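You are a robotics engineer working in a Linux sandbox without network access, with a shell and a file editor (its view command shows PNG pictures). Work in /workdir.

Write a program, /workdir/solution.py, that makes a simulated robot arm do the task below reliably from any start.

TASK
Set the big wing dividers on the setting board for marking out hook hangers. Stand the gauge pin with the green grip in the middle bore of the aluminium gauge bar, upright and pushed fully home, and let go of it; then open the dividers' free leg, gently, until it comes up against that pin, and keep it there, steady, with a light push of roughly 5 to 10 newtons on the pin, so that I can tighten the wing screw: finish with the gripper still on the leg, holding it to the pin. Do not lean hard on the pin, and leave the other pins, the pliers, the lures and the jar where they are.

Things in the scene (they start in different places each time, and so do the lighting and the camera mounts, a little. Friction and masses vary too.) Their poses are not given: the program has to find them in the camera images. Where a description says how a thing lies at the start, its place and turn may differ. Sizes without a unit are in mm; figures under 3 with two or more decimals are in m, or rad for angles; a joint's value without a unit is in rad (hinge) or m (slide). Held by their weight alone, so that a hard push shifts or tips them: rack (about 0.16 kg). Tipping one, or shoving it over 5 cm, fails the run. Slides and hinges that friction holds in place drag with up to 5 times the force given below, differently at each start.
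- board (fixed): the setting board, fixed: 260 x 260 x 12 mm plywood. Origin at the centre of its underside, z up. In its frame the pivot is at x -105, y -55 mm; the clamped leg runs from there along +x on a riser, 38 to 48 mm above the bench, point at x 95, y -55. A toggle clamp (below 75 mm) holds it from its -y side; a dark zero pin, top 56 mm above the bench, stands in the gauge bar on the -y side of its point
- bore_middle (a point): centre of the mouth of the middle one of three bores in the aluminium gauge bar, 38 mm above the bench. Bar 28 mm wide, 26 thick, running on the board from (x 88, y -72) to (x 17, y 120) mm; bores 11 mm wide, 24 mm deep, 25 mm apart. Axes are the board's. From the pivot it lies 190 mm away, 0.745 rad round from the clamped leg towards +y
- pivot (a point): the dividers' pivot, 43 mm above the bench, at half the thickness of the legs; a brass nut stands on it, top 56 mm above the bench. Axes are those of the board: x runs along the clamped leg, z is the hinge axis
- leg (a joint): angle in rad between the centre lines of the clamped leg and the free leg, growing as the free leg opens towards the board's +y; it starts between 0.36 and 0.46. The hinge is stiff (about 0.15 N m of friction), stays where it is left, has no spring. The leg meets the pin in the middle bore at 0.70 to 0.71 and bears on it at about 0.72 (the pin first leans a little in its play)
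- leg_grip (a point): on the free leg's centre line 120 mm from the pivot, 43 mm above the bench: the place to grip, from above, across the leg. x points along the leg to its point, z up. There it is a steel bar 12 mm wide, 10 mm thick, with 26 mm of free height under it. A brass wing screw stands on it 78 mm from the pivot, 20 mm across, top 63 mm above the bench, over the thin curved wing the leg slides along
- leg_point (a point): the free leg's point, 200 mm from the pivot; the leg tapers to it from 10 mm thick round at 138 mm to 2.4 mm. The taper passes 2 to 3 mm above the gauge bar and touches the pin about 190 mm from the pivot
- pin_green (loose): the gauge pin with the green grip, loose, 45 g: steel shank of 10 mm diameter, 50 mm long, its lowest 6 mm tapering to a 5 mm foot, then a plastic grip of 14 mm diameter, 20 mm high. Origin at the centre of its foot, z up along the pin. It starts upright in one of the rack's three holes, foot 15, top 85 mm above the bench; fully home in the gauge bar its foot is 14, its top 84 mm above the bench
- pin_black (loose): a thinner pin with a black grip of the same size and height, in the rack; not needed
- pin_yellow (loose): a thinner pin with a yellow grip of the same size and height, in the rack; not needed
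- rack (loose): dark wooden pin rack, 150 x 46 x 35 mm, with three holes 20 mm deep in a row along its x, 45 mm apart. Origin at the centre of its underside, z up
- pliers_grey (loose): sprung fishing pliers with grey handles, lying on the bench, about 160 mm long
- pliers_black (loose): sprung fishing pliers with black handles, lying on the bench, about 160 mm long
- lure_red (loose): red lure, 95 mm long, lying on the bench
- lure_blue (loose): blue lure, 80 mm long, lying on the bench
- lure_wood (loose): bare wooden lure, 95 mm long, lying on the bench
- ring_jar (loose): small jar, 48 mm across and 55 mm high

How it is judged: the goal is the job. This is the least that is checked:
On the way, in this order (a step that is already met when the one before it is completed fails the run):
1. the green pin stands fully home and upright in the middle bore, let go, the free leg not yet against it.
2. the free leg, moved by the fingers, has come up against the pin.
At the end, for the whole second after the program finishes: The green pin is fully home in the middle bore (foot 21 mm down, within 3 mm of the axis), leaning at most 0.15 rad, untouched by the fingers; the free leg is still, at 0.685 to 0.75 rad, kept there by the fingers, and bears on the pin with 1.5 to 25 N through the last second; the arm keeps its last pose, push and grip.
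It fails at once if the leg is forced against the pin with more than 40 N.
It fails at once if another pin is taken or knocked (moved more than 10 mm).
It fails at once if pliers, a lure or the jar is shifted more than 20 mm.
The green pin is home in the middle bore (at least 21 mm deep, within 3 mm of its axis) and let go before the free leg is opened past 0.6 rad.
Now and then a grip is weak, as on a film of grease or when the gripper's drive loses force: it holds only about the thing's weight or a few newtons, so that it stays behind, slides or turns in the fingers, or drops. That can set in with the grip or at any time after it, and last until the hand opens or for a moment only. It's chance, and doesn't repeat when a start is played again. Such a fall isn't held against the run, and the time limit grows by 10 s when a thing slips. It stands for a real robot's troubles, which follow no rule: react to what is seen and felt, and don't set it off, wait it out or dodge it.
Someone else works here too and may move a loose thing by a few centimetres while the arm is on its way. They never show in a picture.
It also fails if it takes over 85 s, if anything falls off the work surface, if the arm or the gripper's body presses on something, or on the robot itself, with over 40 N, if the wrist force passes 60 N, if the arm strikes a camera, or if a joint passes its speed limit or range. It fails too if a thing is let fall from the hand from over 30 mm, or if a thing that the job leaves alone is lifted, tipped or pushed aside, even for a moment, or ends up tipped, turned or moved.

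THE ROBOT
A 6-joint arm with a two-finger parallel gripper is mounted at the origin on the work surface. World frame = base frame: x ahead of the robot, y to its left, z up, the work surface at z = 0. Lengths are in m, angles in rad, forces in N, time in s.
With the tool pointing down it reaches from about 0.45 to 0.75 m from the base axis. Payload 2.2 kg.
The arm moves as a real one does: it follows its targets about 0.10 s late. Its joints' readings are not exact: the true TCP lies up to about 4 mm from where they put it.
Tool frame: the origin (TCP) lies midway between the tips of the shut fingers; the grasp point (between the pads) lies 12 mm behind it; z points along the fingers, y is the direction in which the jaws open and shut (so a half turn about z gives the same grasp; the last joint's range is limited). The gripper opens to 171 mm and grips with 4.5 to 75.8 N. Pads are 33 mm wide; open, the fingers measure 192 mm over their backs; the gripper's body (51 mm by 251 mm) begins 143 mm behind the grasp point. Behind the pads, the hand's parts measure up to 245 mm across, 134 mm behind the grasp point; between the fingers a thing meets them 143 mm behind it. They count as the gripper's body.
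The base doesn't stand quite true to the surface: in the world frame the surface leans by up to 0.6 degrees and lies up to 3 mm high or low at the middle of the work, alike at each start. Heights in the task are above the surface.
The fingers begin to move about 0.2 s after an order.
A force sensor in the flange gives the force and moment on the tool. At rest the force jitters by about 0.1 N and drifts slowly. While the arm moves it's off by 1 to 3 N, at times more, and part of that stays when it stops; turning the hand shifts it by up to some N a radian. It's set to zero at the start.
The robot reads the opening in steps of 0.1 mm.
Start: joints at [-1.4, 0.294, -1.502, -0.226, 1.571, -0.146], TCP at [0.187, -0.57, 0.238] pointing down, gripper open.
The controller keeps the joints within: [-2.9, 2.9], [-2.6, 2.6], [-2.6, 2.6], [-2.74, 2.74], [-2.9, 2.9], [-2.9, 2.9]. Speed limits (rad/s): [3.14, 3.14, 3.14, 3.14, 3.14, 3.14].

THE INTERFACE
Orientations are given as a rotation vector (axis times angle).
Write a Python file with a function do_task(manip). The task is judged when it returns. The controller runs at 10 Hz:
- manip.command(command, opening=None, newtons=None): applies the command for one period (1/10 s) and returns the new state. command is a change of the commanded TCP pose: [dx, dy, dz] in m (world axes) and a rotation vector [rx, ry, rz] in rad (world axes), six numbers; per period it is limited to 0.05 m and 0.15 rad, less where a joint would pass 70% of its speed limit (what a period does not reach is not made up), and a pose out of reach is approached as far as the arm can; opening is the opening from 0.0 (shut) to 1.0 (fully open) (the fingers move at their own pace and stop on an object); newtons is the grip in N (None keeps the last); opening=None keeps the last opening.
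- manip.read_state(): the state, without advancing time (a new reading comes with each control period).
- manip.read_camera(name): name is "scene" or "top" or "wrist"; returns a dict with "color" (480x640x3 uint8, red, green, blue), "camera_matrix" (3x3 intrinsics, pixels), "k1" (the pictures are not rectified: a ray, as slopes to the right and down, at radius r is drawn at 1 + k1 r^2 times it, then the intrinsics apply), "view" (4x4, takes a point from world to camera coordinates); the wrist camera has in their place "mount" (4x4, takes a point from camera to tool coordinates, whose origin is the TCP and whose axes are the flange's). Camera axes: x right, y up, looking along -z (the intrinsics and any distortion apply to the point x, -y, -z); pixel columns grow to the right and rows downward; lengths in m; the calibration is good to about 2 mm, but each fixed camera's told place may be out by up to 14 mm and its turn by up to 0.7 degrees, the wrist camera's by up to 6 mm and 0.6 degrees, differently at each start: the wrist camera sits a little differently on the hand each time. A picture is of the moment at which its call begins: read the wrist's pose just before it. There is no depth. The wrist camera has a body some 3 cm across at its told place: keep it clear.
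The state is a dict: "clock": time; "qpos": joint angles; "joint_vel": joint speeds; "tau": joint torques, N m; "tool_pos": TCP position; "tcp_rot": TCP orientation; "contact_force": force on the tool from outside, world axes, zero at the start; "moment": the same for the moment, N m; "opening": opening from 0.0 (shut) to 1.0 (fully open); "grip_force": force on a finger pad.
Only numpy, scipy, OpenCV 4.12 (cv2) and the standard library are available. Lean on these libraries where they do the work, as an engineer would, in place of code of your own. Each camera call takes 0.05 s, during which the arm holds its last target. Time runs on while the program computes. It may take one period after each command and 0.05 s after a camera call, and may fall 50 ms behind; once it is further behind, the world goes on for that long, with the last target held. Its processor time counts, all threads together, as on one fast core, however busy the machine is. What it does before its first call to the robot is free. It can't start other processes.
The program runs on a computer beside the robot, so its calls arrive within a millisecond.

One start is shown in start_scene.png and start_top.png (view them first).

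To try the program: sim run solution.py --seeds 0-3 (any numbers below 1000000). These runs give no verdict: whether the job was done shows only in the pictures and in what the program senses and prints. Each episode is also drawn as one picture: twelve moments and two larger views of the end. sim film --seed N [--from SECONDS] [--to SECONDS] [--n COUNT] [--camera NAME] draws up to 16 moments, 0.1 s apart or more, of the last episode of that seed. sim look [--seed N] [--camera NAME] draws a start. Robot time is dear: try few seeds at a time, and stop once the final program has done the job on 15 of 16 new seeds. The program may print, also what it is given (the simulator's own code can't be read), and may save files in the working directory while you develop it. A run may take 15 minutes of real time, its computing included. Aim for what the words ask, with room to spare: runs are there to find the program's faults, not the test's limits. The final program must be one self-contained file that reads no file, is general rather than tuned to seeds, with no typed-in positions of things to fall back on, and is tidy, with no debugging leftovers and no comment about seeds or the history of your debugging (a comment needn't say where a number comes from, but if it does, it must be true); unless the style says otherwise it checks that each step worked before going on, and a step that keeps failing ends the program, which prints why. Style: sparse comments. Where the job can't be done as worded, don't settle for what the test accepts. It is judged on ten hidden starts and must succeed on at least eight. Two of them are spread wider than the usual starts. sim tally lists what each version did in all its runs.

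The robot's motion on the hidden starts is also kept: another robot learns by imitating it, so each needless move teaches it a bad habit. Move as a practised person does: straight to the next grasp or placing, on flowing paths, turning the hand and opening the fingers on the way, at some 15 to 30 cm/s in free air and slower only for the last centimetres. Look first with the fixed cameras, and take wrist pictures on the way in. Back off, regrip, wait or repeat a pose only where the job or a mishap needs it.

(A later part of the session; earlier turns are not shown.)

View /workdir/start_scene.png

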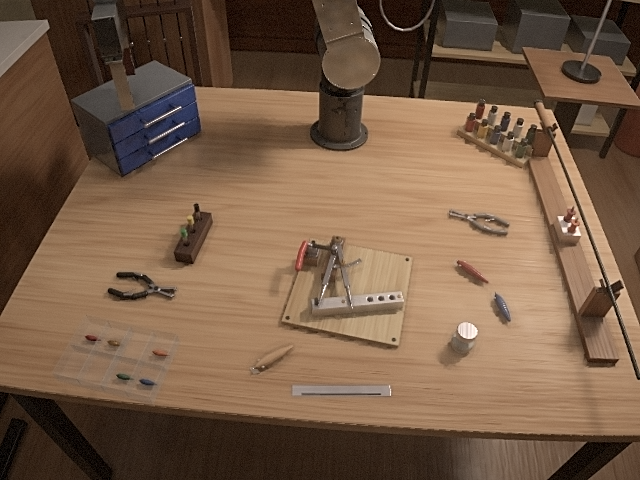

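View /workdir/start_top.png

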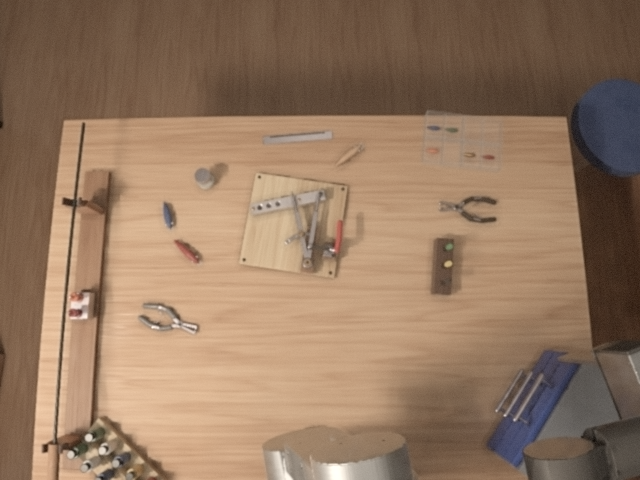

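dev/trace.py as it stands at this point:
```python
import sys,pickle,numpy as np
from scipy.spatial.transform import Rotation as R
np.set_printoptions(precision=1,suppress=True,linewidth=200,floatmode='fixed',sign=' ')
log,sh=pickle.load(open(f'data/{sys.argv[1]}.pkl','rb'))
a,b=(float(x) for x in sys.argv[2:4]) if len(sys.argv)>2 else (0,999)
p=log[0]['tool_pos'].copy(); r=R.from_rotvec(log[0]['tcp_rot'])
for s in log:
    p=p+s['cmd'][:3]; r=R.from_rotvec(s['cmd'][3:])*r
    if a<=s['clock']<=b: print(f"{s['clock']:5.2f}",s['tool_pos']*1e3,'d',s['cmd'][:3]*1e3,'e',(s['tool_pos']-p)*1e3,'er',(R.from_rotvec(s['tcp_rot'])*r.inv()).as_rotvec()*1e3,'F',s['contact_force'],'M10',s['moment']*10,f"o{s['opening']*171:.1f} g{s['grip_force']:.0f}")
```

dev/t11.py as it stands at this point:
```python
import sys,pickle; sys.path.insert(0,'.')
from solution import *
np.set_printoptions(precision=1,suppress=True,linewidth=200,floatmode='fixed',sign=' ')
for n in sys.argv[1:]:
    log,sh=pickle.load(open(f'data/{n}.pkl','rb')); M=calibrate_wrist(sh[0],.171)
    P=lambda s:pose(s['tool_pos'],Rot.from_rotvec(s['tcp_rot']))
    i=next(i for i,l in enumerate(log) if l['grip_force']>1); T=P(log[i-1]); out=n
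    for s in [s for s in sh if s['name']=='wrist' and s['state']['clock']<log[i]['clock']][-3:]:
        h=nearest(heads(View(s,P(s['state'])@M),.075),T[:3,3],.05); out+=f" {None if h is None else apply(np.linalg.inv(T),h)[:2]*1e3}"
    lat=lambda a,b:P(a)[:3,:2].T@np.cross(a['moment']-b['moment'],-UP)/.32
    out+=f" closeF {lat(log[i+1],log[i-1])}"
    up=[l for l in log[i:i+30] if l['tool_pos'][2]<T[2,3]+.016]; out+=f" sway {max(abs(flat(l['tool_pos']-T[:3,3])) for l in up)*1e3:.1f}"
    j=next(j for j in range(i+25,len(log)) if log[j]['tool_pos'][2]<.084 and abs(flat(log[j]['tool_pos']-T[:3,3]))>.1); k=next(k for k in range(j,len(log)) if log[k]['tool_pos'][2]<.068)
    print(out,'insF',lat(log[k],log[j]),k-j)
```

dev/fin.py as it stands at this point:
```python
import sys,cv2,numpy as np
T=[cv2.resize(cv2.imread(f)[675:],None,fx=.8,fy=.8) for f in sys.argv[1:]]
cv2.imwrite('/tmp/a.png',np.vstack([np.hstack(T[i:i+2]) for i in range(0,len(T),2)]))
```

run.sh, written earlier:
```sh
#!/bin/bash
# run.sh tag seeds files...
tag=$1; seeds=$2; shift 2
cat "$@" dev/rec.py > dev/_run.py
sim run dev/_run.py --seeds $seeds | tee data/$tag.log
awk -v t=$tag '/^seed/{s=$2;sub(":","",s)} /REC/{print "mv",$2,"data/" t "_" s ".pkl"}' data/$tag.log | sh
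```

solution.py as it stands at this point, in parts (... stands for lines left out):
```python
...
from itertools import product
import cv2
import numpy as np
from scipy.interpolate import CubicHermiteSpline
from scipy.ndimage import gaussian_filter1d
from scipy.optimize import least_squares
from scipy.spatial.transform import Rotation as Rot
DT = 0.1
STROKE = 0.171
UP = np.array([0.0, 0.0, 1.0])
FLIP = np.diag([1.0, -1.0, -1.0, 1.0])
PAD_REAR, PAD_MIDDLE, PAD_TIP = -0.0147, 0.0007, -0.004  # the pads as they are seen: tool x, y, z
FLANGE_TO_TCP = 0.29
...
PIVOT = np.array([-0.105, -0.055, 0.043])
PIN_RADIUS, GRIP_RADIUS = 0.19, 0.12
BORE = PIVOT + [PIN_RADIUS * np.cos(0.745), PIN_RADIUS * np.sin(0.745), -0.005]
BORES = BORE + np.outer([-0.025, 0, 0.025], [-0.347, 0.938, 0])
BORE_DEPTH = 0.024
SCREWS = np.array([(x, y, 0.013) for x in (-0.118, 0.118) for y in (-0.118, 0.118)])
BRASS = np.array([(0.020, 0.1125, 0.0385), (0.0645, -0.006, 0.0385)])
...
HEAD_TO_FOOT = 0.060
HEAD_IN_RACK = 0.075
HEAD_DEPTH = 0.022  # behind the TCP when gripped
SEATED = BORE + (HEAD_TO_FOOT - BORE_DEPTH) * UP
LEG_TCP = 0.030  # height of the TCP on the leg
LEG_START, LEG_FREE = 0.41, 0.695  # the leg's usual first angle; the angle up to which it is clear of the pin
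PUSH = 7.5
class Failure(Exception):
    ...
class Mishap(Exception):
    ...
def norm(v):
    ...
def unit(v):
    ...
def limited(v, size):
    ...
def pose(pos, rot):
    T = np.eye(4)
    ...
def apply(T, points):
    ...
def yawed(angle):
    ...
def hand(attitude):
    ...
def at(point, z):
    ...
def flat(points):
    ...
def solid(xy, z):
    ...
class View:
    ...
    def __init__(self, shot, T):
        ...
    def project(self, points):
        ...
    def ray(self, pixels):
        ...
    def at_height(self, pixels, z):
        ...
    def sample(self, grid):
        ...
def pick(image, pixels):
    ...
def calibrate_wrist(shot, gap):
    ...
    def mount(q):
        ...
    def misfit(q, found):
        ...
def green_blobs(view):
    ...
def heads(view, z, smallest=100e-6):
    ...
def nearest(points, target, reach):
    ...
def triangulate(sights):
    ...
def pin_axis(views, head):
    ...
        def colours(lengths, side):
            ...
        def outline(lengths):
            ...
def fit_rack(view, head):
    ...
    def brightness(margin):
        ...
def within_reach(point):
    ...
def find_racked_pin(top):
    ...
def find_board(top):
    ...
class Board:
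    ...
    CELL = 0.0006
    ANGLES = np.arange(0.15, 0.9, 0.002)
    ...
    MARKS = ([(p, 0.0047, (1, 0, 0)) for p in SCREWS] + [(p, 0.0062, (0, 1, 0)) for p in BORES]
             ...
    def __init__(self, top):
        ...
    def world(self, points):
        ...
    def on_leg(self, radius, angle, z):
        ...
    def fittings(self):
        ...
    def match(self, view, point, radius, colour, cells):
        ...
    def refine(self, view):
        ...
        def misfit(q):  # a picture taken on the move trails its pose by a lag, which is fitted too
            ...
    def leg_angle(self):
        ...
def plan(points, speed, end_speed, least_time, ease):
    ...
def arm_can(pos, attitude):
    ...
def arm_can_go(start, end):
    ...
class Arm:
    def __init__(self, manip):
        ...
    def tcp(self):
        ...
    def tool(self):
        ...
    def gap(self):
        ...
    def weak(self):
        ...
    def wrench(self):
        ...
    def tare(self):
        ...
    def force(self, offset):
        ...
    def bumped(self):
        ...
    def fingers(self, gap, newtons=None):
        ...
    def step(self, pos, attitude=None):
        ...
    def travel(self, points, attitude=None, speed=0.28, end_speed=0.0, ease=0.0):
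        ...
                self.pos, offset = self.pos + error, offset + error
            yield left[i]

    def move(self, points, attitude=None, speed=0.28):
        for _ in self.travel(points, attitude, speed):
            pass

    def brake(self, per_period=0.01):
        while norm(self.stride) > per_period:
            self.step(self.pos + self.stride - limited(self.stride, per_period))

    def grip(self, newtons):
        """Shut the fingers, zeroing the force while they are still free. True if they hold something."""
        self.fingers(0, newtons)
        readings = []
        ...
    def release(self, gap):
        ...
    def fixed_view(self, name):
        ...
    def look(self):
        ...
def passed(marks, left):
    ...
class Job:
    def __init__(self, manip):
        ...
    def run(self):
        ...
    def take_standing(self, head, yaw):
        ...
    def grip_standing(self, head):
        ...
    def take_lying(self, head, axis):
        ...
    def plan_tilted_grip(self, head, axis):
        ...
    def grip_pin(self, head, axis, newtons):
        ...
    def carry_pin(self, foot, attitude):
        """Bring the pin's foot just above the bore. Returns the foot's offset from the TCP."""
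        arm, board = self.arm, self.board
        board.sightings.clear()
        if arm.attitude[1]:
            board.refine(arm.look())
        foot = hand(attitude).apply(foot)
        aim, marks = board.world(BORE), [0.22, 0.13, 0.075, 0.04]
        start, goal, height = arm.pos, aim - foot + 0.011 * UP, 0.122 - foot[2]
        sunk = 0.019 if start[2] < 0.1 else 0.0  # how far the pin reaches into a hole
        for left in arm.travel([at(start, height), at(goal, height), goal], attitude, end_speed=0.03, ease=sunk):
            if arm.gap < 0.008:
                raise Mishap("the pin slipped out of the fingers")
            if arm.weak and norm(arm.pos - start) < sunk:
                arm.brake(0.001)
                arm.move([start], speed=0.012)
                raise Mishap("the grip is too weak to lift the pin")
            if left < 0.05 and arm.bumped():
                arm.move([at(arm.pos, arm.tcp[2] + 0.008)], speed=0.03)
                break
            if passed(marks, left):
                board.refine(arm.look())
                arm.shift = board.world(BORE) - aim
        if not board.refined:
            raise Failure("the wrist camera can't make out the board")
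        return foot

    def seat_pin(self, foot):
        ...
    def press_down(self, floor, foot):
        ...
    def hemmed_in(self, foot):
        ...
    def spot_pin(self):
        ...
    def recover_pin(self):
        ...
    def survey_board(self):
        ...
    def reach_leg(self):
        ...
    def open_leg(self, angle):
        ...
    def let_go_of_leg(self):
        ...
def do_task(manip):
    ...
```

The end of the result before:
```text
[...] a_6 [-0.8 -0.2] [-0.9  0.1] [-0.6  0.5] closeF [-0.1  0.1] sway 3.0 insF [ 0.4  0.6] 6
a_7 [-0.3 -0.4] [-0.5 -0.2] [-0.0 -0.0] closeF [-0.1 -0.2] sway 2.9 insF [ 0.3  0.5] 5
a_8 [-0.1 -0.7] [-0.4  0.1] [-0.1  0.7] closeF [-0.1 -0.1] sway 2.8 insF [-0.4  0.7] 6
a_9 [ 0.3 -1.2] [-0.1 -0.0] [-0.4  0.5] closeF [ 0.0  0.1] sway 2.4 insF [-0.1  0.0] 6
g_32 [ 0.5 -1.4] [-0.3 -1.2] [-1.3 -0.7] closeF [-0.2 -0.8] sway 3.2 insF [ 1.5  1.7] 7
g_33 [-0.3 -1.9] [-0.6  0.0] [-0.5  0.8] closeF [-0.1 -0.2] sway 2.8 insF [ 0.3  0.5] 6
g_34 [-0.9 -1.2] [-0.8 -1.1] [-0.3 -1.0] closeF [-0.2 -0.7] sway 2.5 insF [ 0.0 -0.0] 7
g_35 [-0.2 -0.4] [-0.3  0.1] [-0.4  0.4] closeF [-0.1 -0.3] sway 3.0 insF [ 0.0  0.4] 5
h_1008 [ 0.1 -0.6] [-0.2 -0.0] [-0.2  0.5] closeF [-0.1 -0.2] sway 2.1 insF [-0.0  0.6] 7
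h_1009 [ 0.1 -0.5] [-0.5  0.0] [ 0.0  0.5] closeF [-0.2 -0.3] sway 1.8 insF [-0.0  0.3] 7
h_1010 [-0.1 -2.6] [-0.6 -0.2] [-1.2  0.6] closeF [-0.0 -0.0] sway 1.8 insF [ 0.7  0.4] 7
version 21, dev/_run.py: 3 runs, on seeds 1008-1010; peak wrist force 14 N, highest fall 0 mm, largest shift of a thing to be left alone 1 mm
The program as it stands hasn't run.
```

```bash
cd /workdir; python3 dev/trace.py h_1010 3.3 5.2 | cut -c1-175;
```

```text
 3.30 [ 582.1 -254.6   53.2] d [ 0.0  0.0  0.0] e [ 1.4 -5.8  7.1] er [ -7.2 -15.1   0.1] F [ 2.3  5.4  0.8] M10 [ 0.5  0.0  0.3] o40.0 g0
 3.40 [ 582.4 -254.8   53.5] d [ 0.0  0.0  0.0] e [ 1.7 -6.0  7.4] er [ -7.6 -16.2   0.2] F [ 2.1  5.8  0.8] M10 [ 0.4 -0.1  0.3] o40.0 g0
 3.50 [ 582.1 -254.6   53.2] d [ 0.0  0.0  0.0] e [ 1.4 -5.8  7.1] er [ -7.2 -15.6   0.2] F [ 1.9  5.9  0.7] M10 [ 0.6 -0.0  0.4] o32.1 g0
 3.60 [ 582.1 -254.6   53.1] d [ 0.0  0.0  0.0] e [ 1.4 -5.8  7.1] er [ -7.1 -15.5   0.1] F [ 2.3  5.9  1.0] M10 [ 0.5 -0.1  0.3] o20.1 g0
 3.70 [ 582.0 -254.6   53.1] d [ 0.0  0.0  0.0] e [ 1.3 -5.8  7.0] er [ -7.1 -15.5   0.1] F [ 2.3  5.7  1.2] M10 [ 0.3 -0.0  0.3] o13.3 g20
 3.80 [ 582.1 -254.6   53.0] d [ 0.0  0.0  0.0] e [ 1.4 -5.8  7.0] er [ -7.1 -15.5   0.1] F [ 2.1  5.6  2.1] M10 [ 0.6  0.0  0.3] o13.3 g20
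 3.90 [ 582.1 -254.7   53.0] d [ 0.0  0.0  0.3] e [ 1.4 -5.9  6.7] er [ -7.0 -15.6  -2.2] F [ 2.1  5.5  2.4] M10 [ 0.7  0.2  0.2] o13.3 g20
 4.00 [ 582.1 -254.7   53.0] d [ 0.0  0.0  0.9] e [ 1.4 -5.8  5.8] er [ -6.9 -15.6  -6.9] F [ 2.1  5.9  2.4] M10 [ 0.6  0.1  0.2] o13.3 g20
 4.10 [ 581.6 -254.4   53.0] d [ 0.0  0.0  1.5] e [ 0.9 -5.6  4.4] er [ -5.9 -14.3 -11.9] F [ 2.3  5.2  2.0] M10 [-0.1 -1.3  0.4] o13.3 g20
 4.20 [ 580.6 -253.6   53.4] d [ 0.0  0.0  2.0] e [-0.1 -4.8  2.7] er [ -3.8 -11.9 -16.5] F [ 3.6  6.3 -1.0] M10 [ 0.2 -1.6  0.1] o13.3 g20
 4.30 [ 580.6 -253.7   55.8] d [ 0.0  0.0  2.6] e [-0.1 -4.9  2.4] er [ -3.7 -12.2 -20.9] F [ 2.5  5.7 -0.1] M10 [ 0.3 -0.5  0.2] o13.3 g20
 4.40 [ 581.2 -254.0   59.2] d [ 0.0  0.0  3.2] e [ 0.4 -5.2  2.7] er [ -4.2 -13.6 -24.9] F [ 2.8  6.6 -0.7] M10 [ 0.5 -0.1  0.1] o13.3 g20
 4.50 [ 581.4 -254.2   62.8] d [ 0.0  0.0  3.8] e [ 0.7 -5.4  2.5] er [ -4.1 -14.4 -28.4] F [ 1.6  7.1 -0.6] M10 [ 0.4  0.1  0.3] o13.3 g20
 4.60 [ 581.4 -254.2   66.8] d [ 0.0  0.0  4.4] e [ 0.7 -5.4  2.0] er [ -3.7 -14.7 -31.7] F [ 2.2  6.9 -0.0] M10 [ 0.4  0.0  0.1] o13.3 g20
 4.70 [ 581.1 -254.0   71.2] d [ 0.0  0.0  7.6] e [ 0.4 -5.2 -1.1] er [ -2.5 -13.8 -34.5] F [ 2.7  7.3  0.3] M10 [ 0.6 -0.0  0.1] o13.3 g20
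 4.80 [ 580.5 -253.7   78.4] d [  0.0   0.0  12.4] e [-0.2 -4.9 -6.3] er [ -0.9 -12.2 -37.0] F [ 2.7  7.1 -2.0] M10 [ 0.6  0.0 -0.1] o13.3 g20
 4.90 [ 580.3 -253.5   90.7] d [-0.0  0.1 17.3] e [ -0.4  -4.8 -11.3] er [  0.1 -11.6 -39.0] F [ 0.6  7.5 -1.6] M10 [ 0.5  0.0  0.1] o13.3 g20
 5.00 [ 580.8 -253.8  108.1] d [-0.4  2.7 16.8] e [  0.4  -7.8 -10.7] er [ -0.5 -13.7 -41.6] F [ 1.6  7.2  1.4] M10 [ 0.1 -0.2 -0.0] o13.3 g20
 5.10 [ 581.2 -252.0  125.8] d [-0.9  6.6 12.9] e [  1.7 -12.6  -5.9] er [ -2.0 -17.1 -44.0] F [ 1.5  7.3  0.6] M10 [-0.6 -0.1 -0.2] o13.3 g20
 5.20 [ 580.4 -245.3  139.1] d [-1.4 10.6  9.9] e [  2.3 -16.5  -2.4] er [ -1.6 -17.9 -45.1] F [ 0.4  7.4  1.9] M10 [-0.1  0.3 -0.2] o13.3 g20
```

```bash
cd /workdir; python3 - <<'E'
s=open('solution.py').read()
a='''            if arm.weak and norm(arm.pos - start) < sunk:
                arm.brake(0.001)
                arm.move([start], speed=0.012)
                raise Mishap("the grip is too weak to lift the pin")
'''
assert a in s
s=s.replace(a,'''            if norm(arm.pos - start) < sunk:
                arm.shift = 0.0012 * unit(at(start, 0))  # the hand sways towards the base as it starts to rise
                if arm.weak:
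                    arm.move([start], speed=0.02)
                    raise Mishap("the grip is too weak to lift the pin")
                continue
''')
s=s.replace('''    def brake(self, per_period=0.01):
        while norm(self.stride) > per_period:
            self.step(self.pos + self.stride - limited(self.stride, per_period))''','''    def brake(self):
        while norm(self.stride) > 0.01:
            self.step(self.pos + self.stride - limited(self.stride, 0.01))''')
open('solution.py','w').write(s)
E
dev/run.sh i 1010 solution.py | grep -v -e REC -e drawn; python3 dev/t11.py i_1010; sim tally | tail -2 | head -1
```

```text
seed 1010: ran (15.45 s)
  peaks (forces smoothed over 0.04 s; joint_speed as a share of its limit): {'wrist_N': 11.75, 'joint_speed': 0.2}
  printed:
    Done: the leg is held to the pin with about 7.3 N.
1 run
i_1010 [-0.1 -2.6] [-0.6 -0.2] [-1.2  0.6] closeF [-0.0 -0.0] sway 1.2 insF [ 0.7  0.4] 7
version 22, dev/_run.py: 1 runs, on seeds 1010; peak wrist force 12 N, highest fall 0 mm, largest shift of a thing to be left alone 0 mm
```

```bash
cd /workdir; sim run solution.py --seeds 2000-2007 | tee data/final3.log | grep -v drawn; python3 dev/fin.py $(grep -o '/workdir/pics/.*png' data/final3.log); sim tally | tail -1
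```

View /tmp/a.png

```text
seed 2000: ran (15.25 s)
  peaks (forces smoothed over 0.04 s; joint_speed as a share of its limit): {'wrist_N': 12.99, 'joint_speed': 0.22}
  printed:
    Done: the leg is held to the pin with about 7.3 N.
seed 2001: ran (15.35 s)
  peaks (forces smoothed over 0.04 s; joint_speed as a share of its limit): {'wrist_N': 14.57, 'joint_speed': 0.17}
  printed:
    Done: the leg is held to the pin with about 7.6 N.
seed 2002: ran (15.15 s)
  peaks (forces smoothed over 0.04 s; joint_speed as a share of its limit): {'wrist_N': 12.5, 'joint_speed': 0.28}
  printed:
    Done: the leg is held to the pin with about 7.3 N.
seed 2003: ran (14.95 s)
  peaks (forces smoothed over 0.04 s; joint_speed as a share of its limit): {'wrist_N': 12.4, 'joint_speed': 0.2}
  printed:
    Done: the leg is held to the pin with about 7.5 N.
seed 2004: ran (15.65 s)
  peaks (forces smoothed over 0.04 s; joint_speed as a share of its limit): {'wrist_N': 11.78, 'joint_speed': 0.22}
  printed:
    Done: the leg is held to the pin with about 7.4 N.
seed 2005: ran (16.05 s)
  peaks (forces smoothed over 0.04 s; joint_speed as a share of its limit): {'wrist_N': 11.02, 'joint_speed': 0.22}
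  printed:
    Done: the leg is held to the pin with about 7.2 N.
seed 2006: ran (16.4 s)
  peaks (forces smoothed over 0.04 s; joint_speed as a share of its limit): {'wrist_N': 11.18, 'joint_speed': 0.22}
  printed:
    Mishap: the grip is too weak to lift the pin.
    Done: the leg is held to the pin with about 7.2 N.
seed 2007: ran (16.0 s)
  peaks (forces smoothed over 0.04 s; joint_speed as a share of its limit): {'wrist_N': 13.37, 'joint_speed': 0.25}
  printed:
    Mishap: the grip is too weak to lift the pin.
    Done: the leg is held to the pin with about 7.6 N.
8 run
version 23, solution.py as it stands: 8 runs, on seeds 2000-2007; peak wrist force 15 N, highest fall 0 mm, largest shift of a thing to be left alone 1 mm
```

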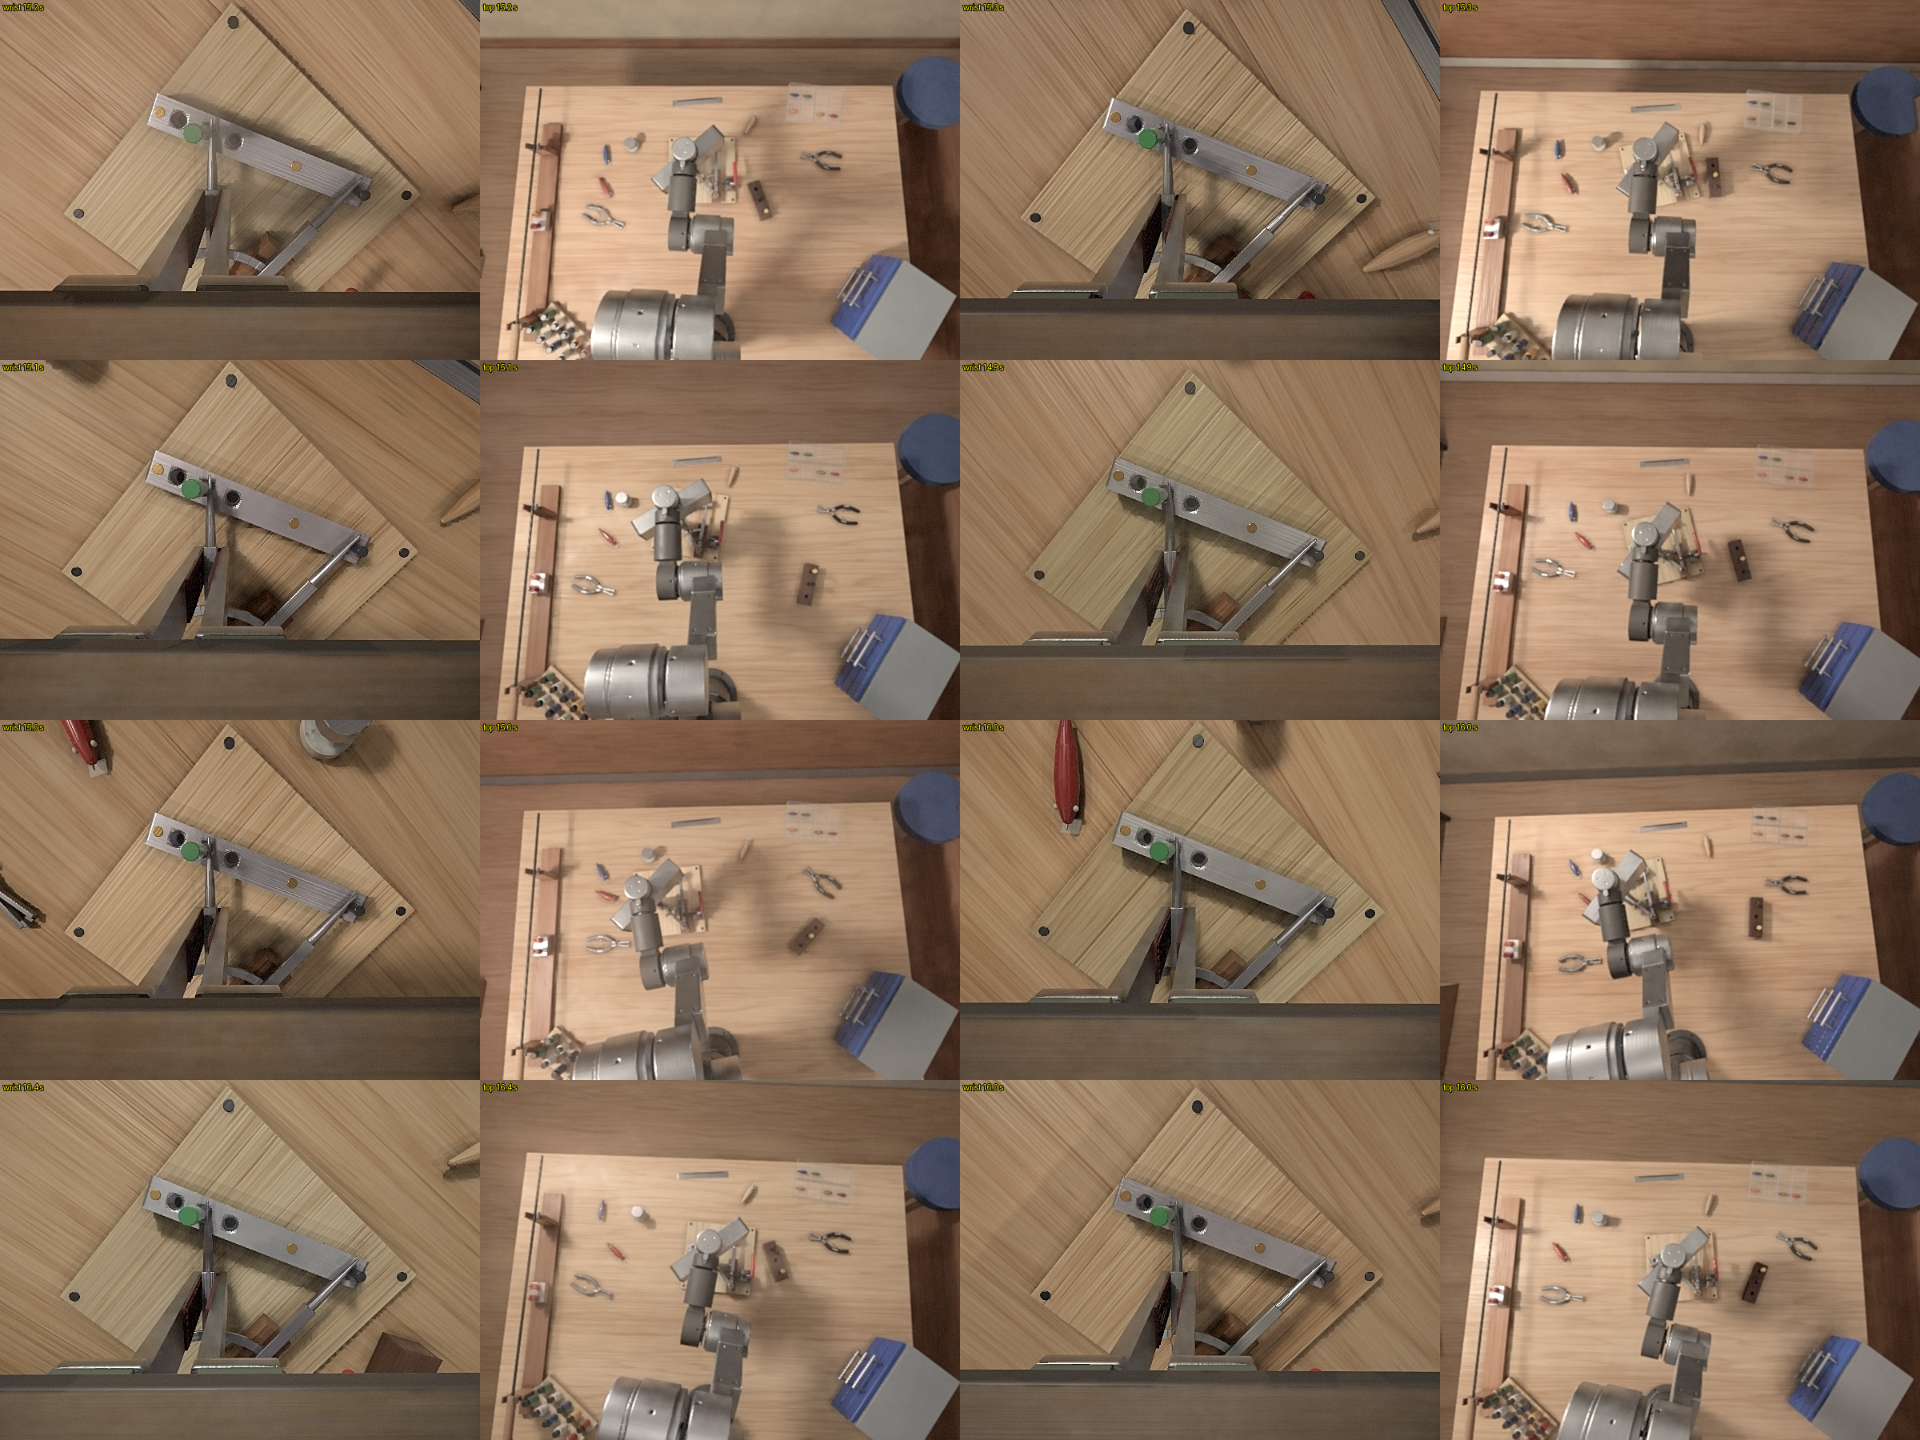

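```bash
cd /workdir; sim run solution.py --seeds 2008-2015 | tee data/final4.log | grep -v drawn; python3 dev/fin.py $(grep -o '/workdir/pics/.*png' data/final4.log); sim tally | tail -1; grep -n -i -e dbg -e seed -e todo -e 'open(' solution.py; wc -l solution.py
```

View /tmp/a.png

```text
seed 2008: ran (15.55 s)
  peaks (forces smoothed over 0.04 s; joint_speed as a share of its limit): {'wrist_N': 12.26, 'joint_speed': 0.21}
  printed:
    Done: the leg is held to the pin with about 7.3 N.
seed 2009: ran (15.75 s)
  peaks (forces smoothed over 0.04 s; joint_speed as a share of its limit): {'wrist_N': 12.58, 'joint_speed': 0.23}
  printed:
    Done: the leg is held to the pin with about 7.2 N.
seed 2010: ran (15.75 s)
  peaks (forces smoothed over 0.04 s; joint_speed as a share of its limit): {'wrist_N': 12.7, 'joint_speed': 0.2}
  printed:
    Done: the leg is held to the pin with about 7.3 N.
seed 2011: ran (15.15 s)
  peaks (forces smoothed over 0.04 s; joint_speed as a share of its limit): {'wrist_N': 11.36, 'joint_speed': 0.24}
  printed:
    Done: the leg is held to the pin with about 7.3 N.
seed 2012: ran (15.35 s)
  peaks (forces smoothed over 0.04 s; joint_speed as a share of its limit): {'wrist_N': 12.82, 'joint_speed': 0.27}
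  printed:
    Done: the leg is held to the pin with about 7.4 N.
seed 2013: ran (15.65 s)
  peaks (forces smoothed over 0.04 s; joint_speed as a share of its limit): {'wrist_N': 11.64, 'joint_speed': 0.25}
  printed:
    Done: the leg is held to the pin with about 7.4 N.
seed 2014: ran (15.05 s)
  peaks (forces smoothed over 0.04 s; joint_speed as a share of its limit): {'wrist_N': 12.34, 'joint_speed': 0.25}
  printed:
    Done: the leg is held to the pin with about 7.4 N.
seed 2015: ran (15.35 s)
  peaks (forces smoothed over 0.04 s; joint_speed as a share of its limit): {'wrist_N': 11.55, 'joint_speed': 0.32}
  printed:
    Done: the leg is held to the pin with about 7.5 N.
8 run
version 23, solution.py as it stands: 16 runs, on seeds 2000-2015; peak wrist force 15 N, highest fall 0 mm, largest shift of a thing to be left alone 1 mm
828 solution.py
```

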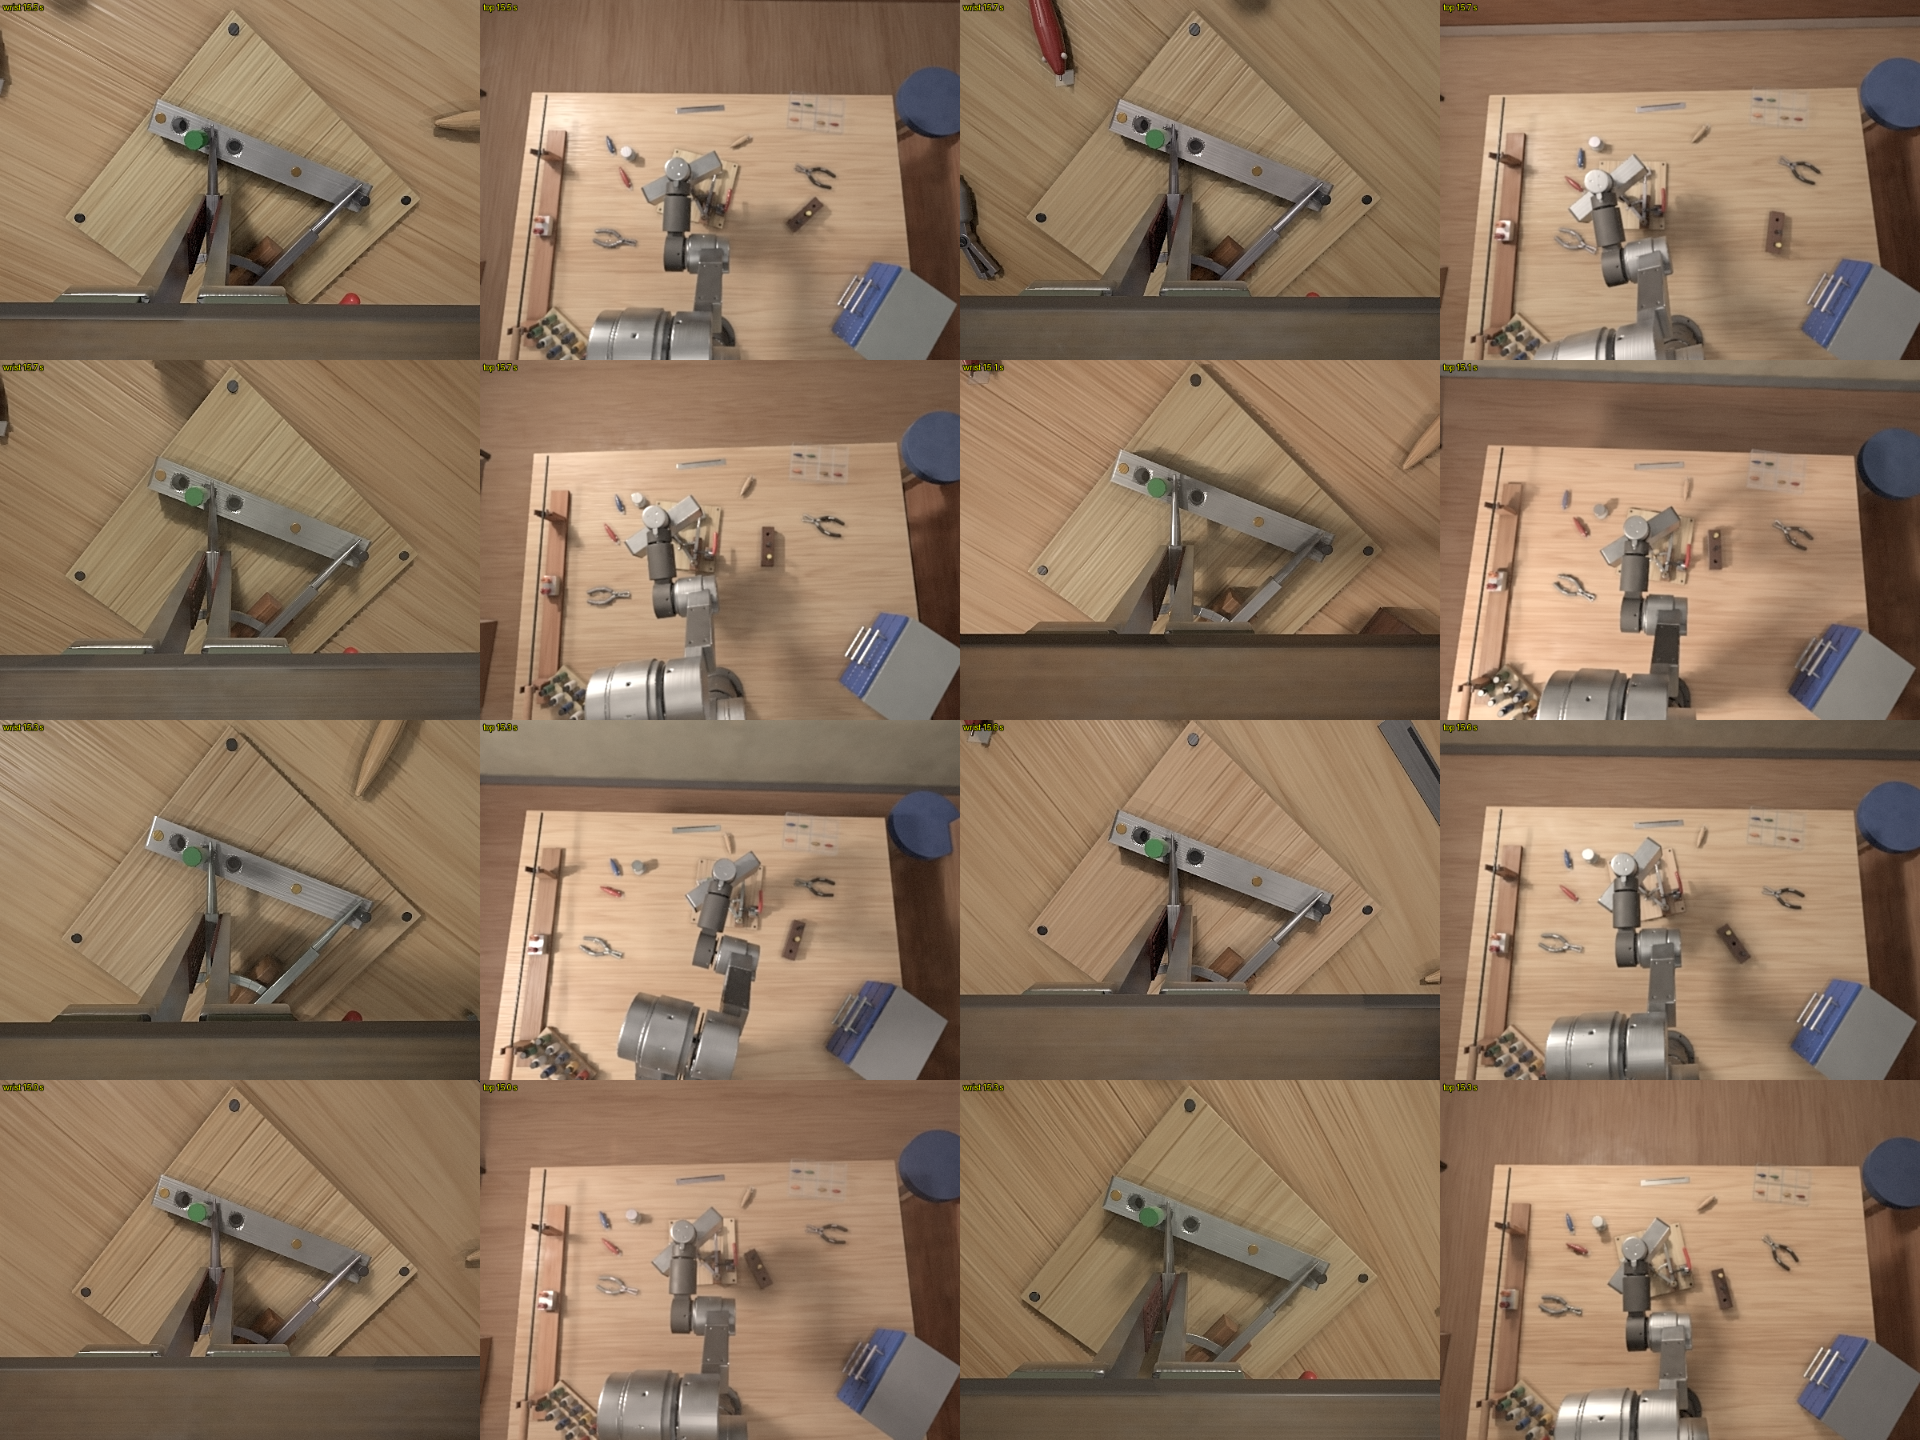

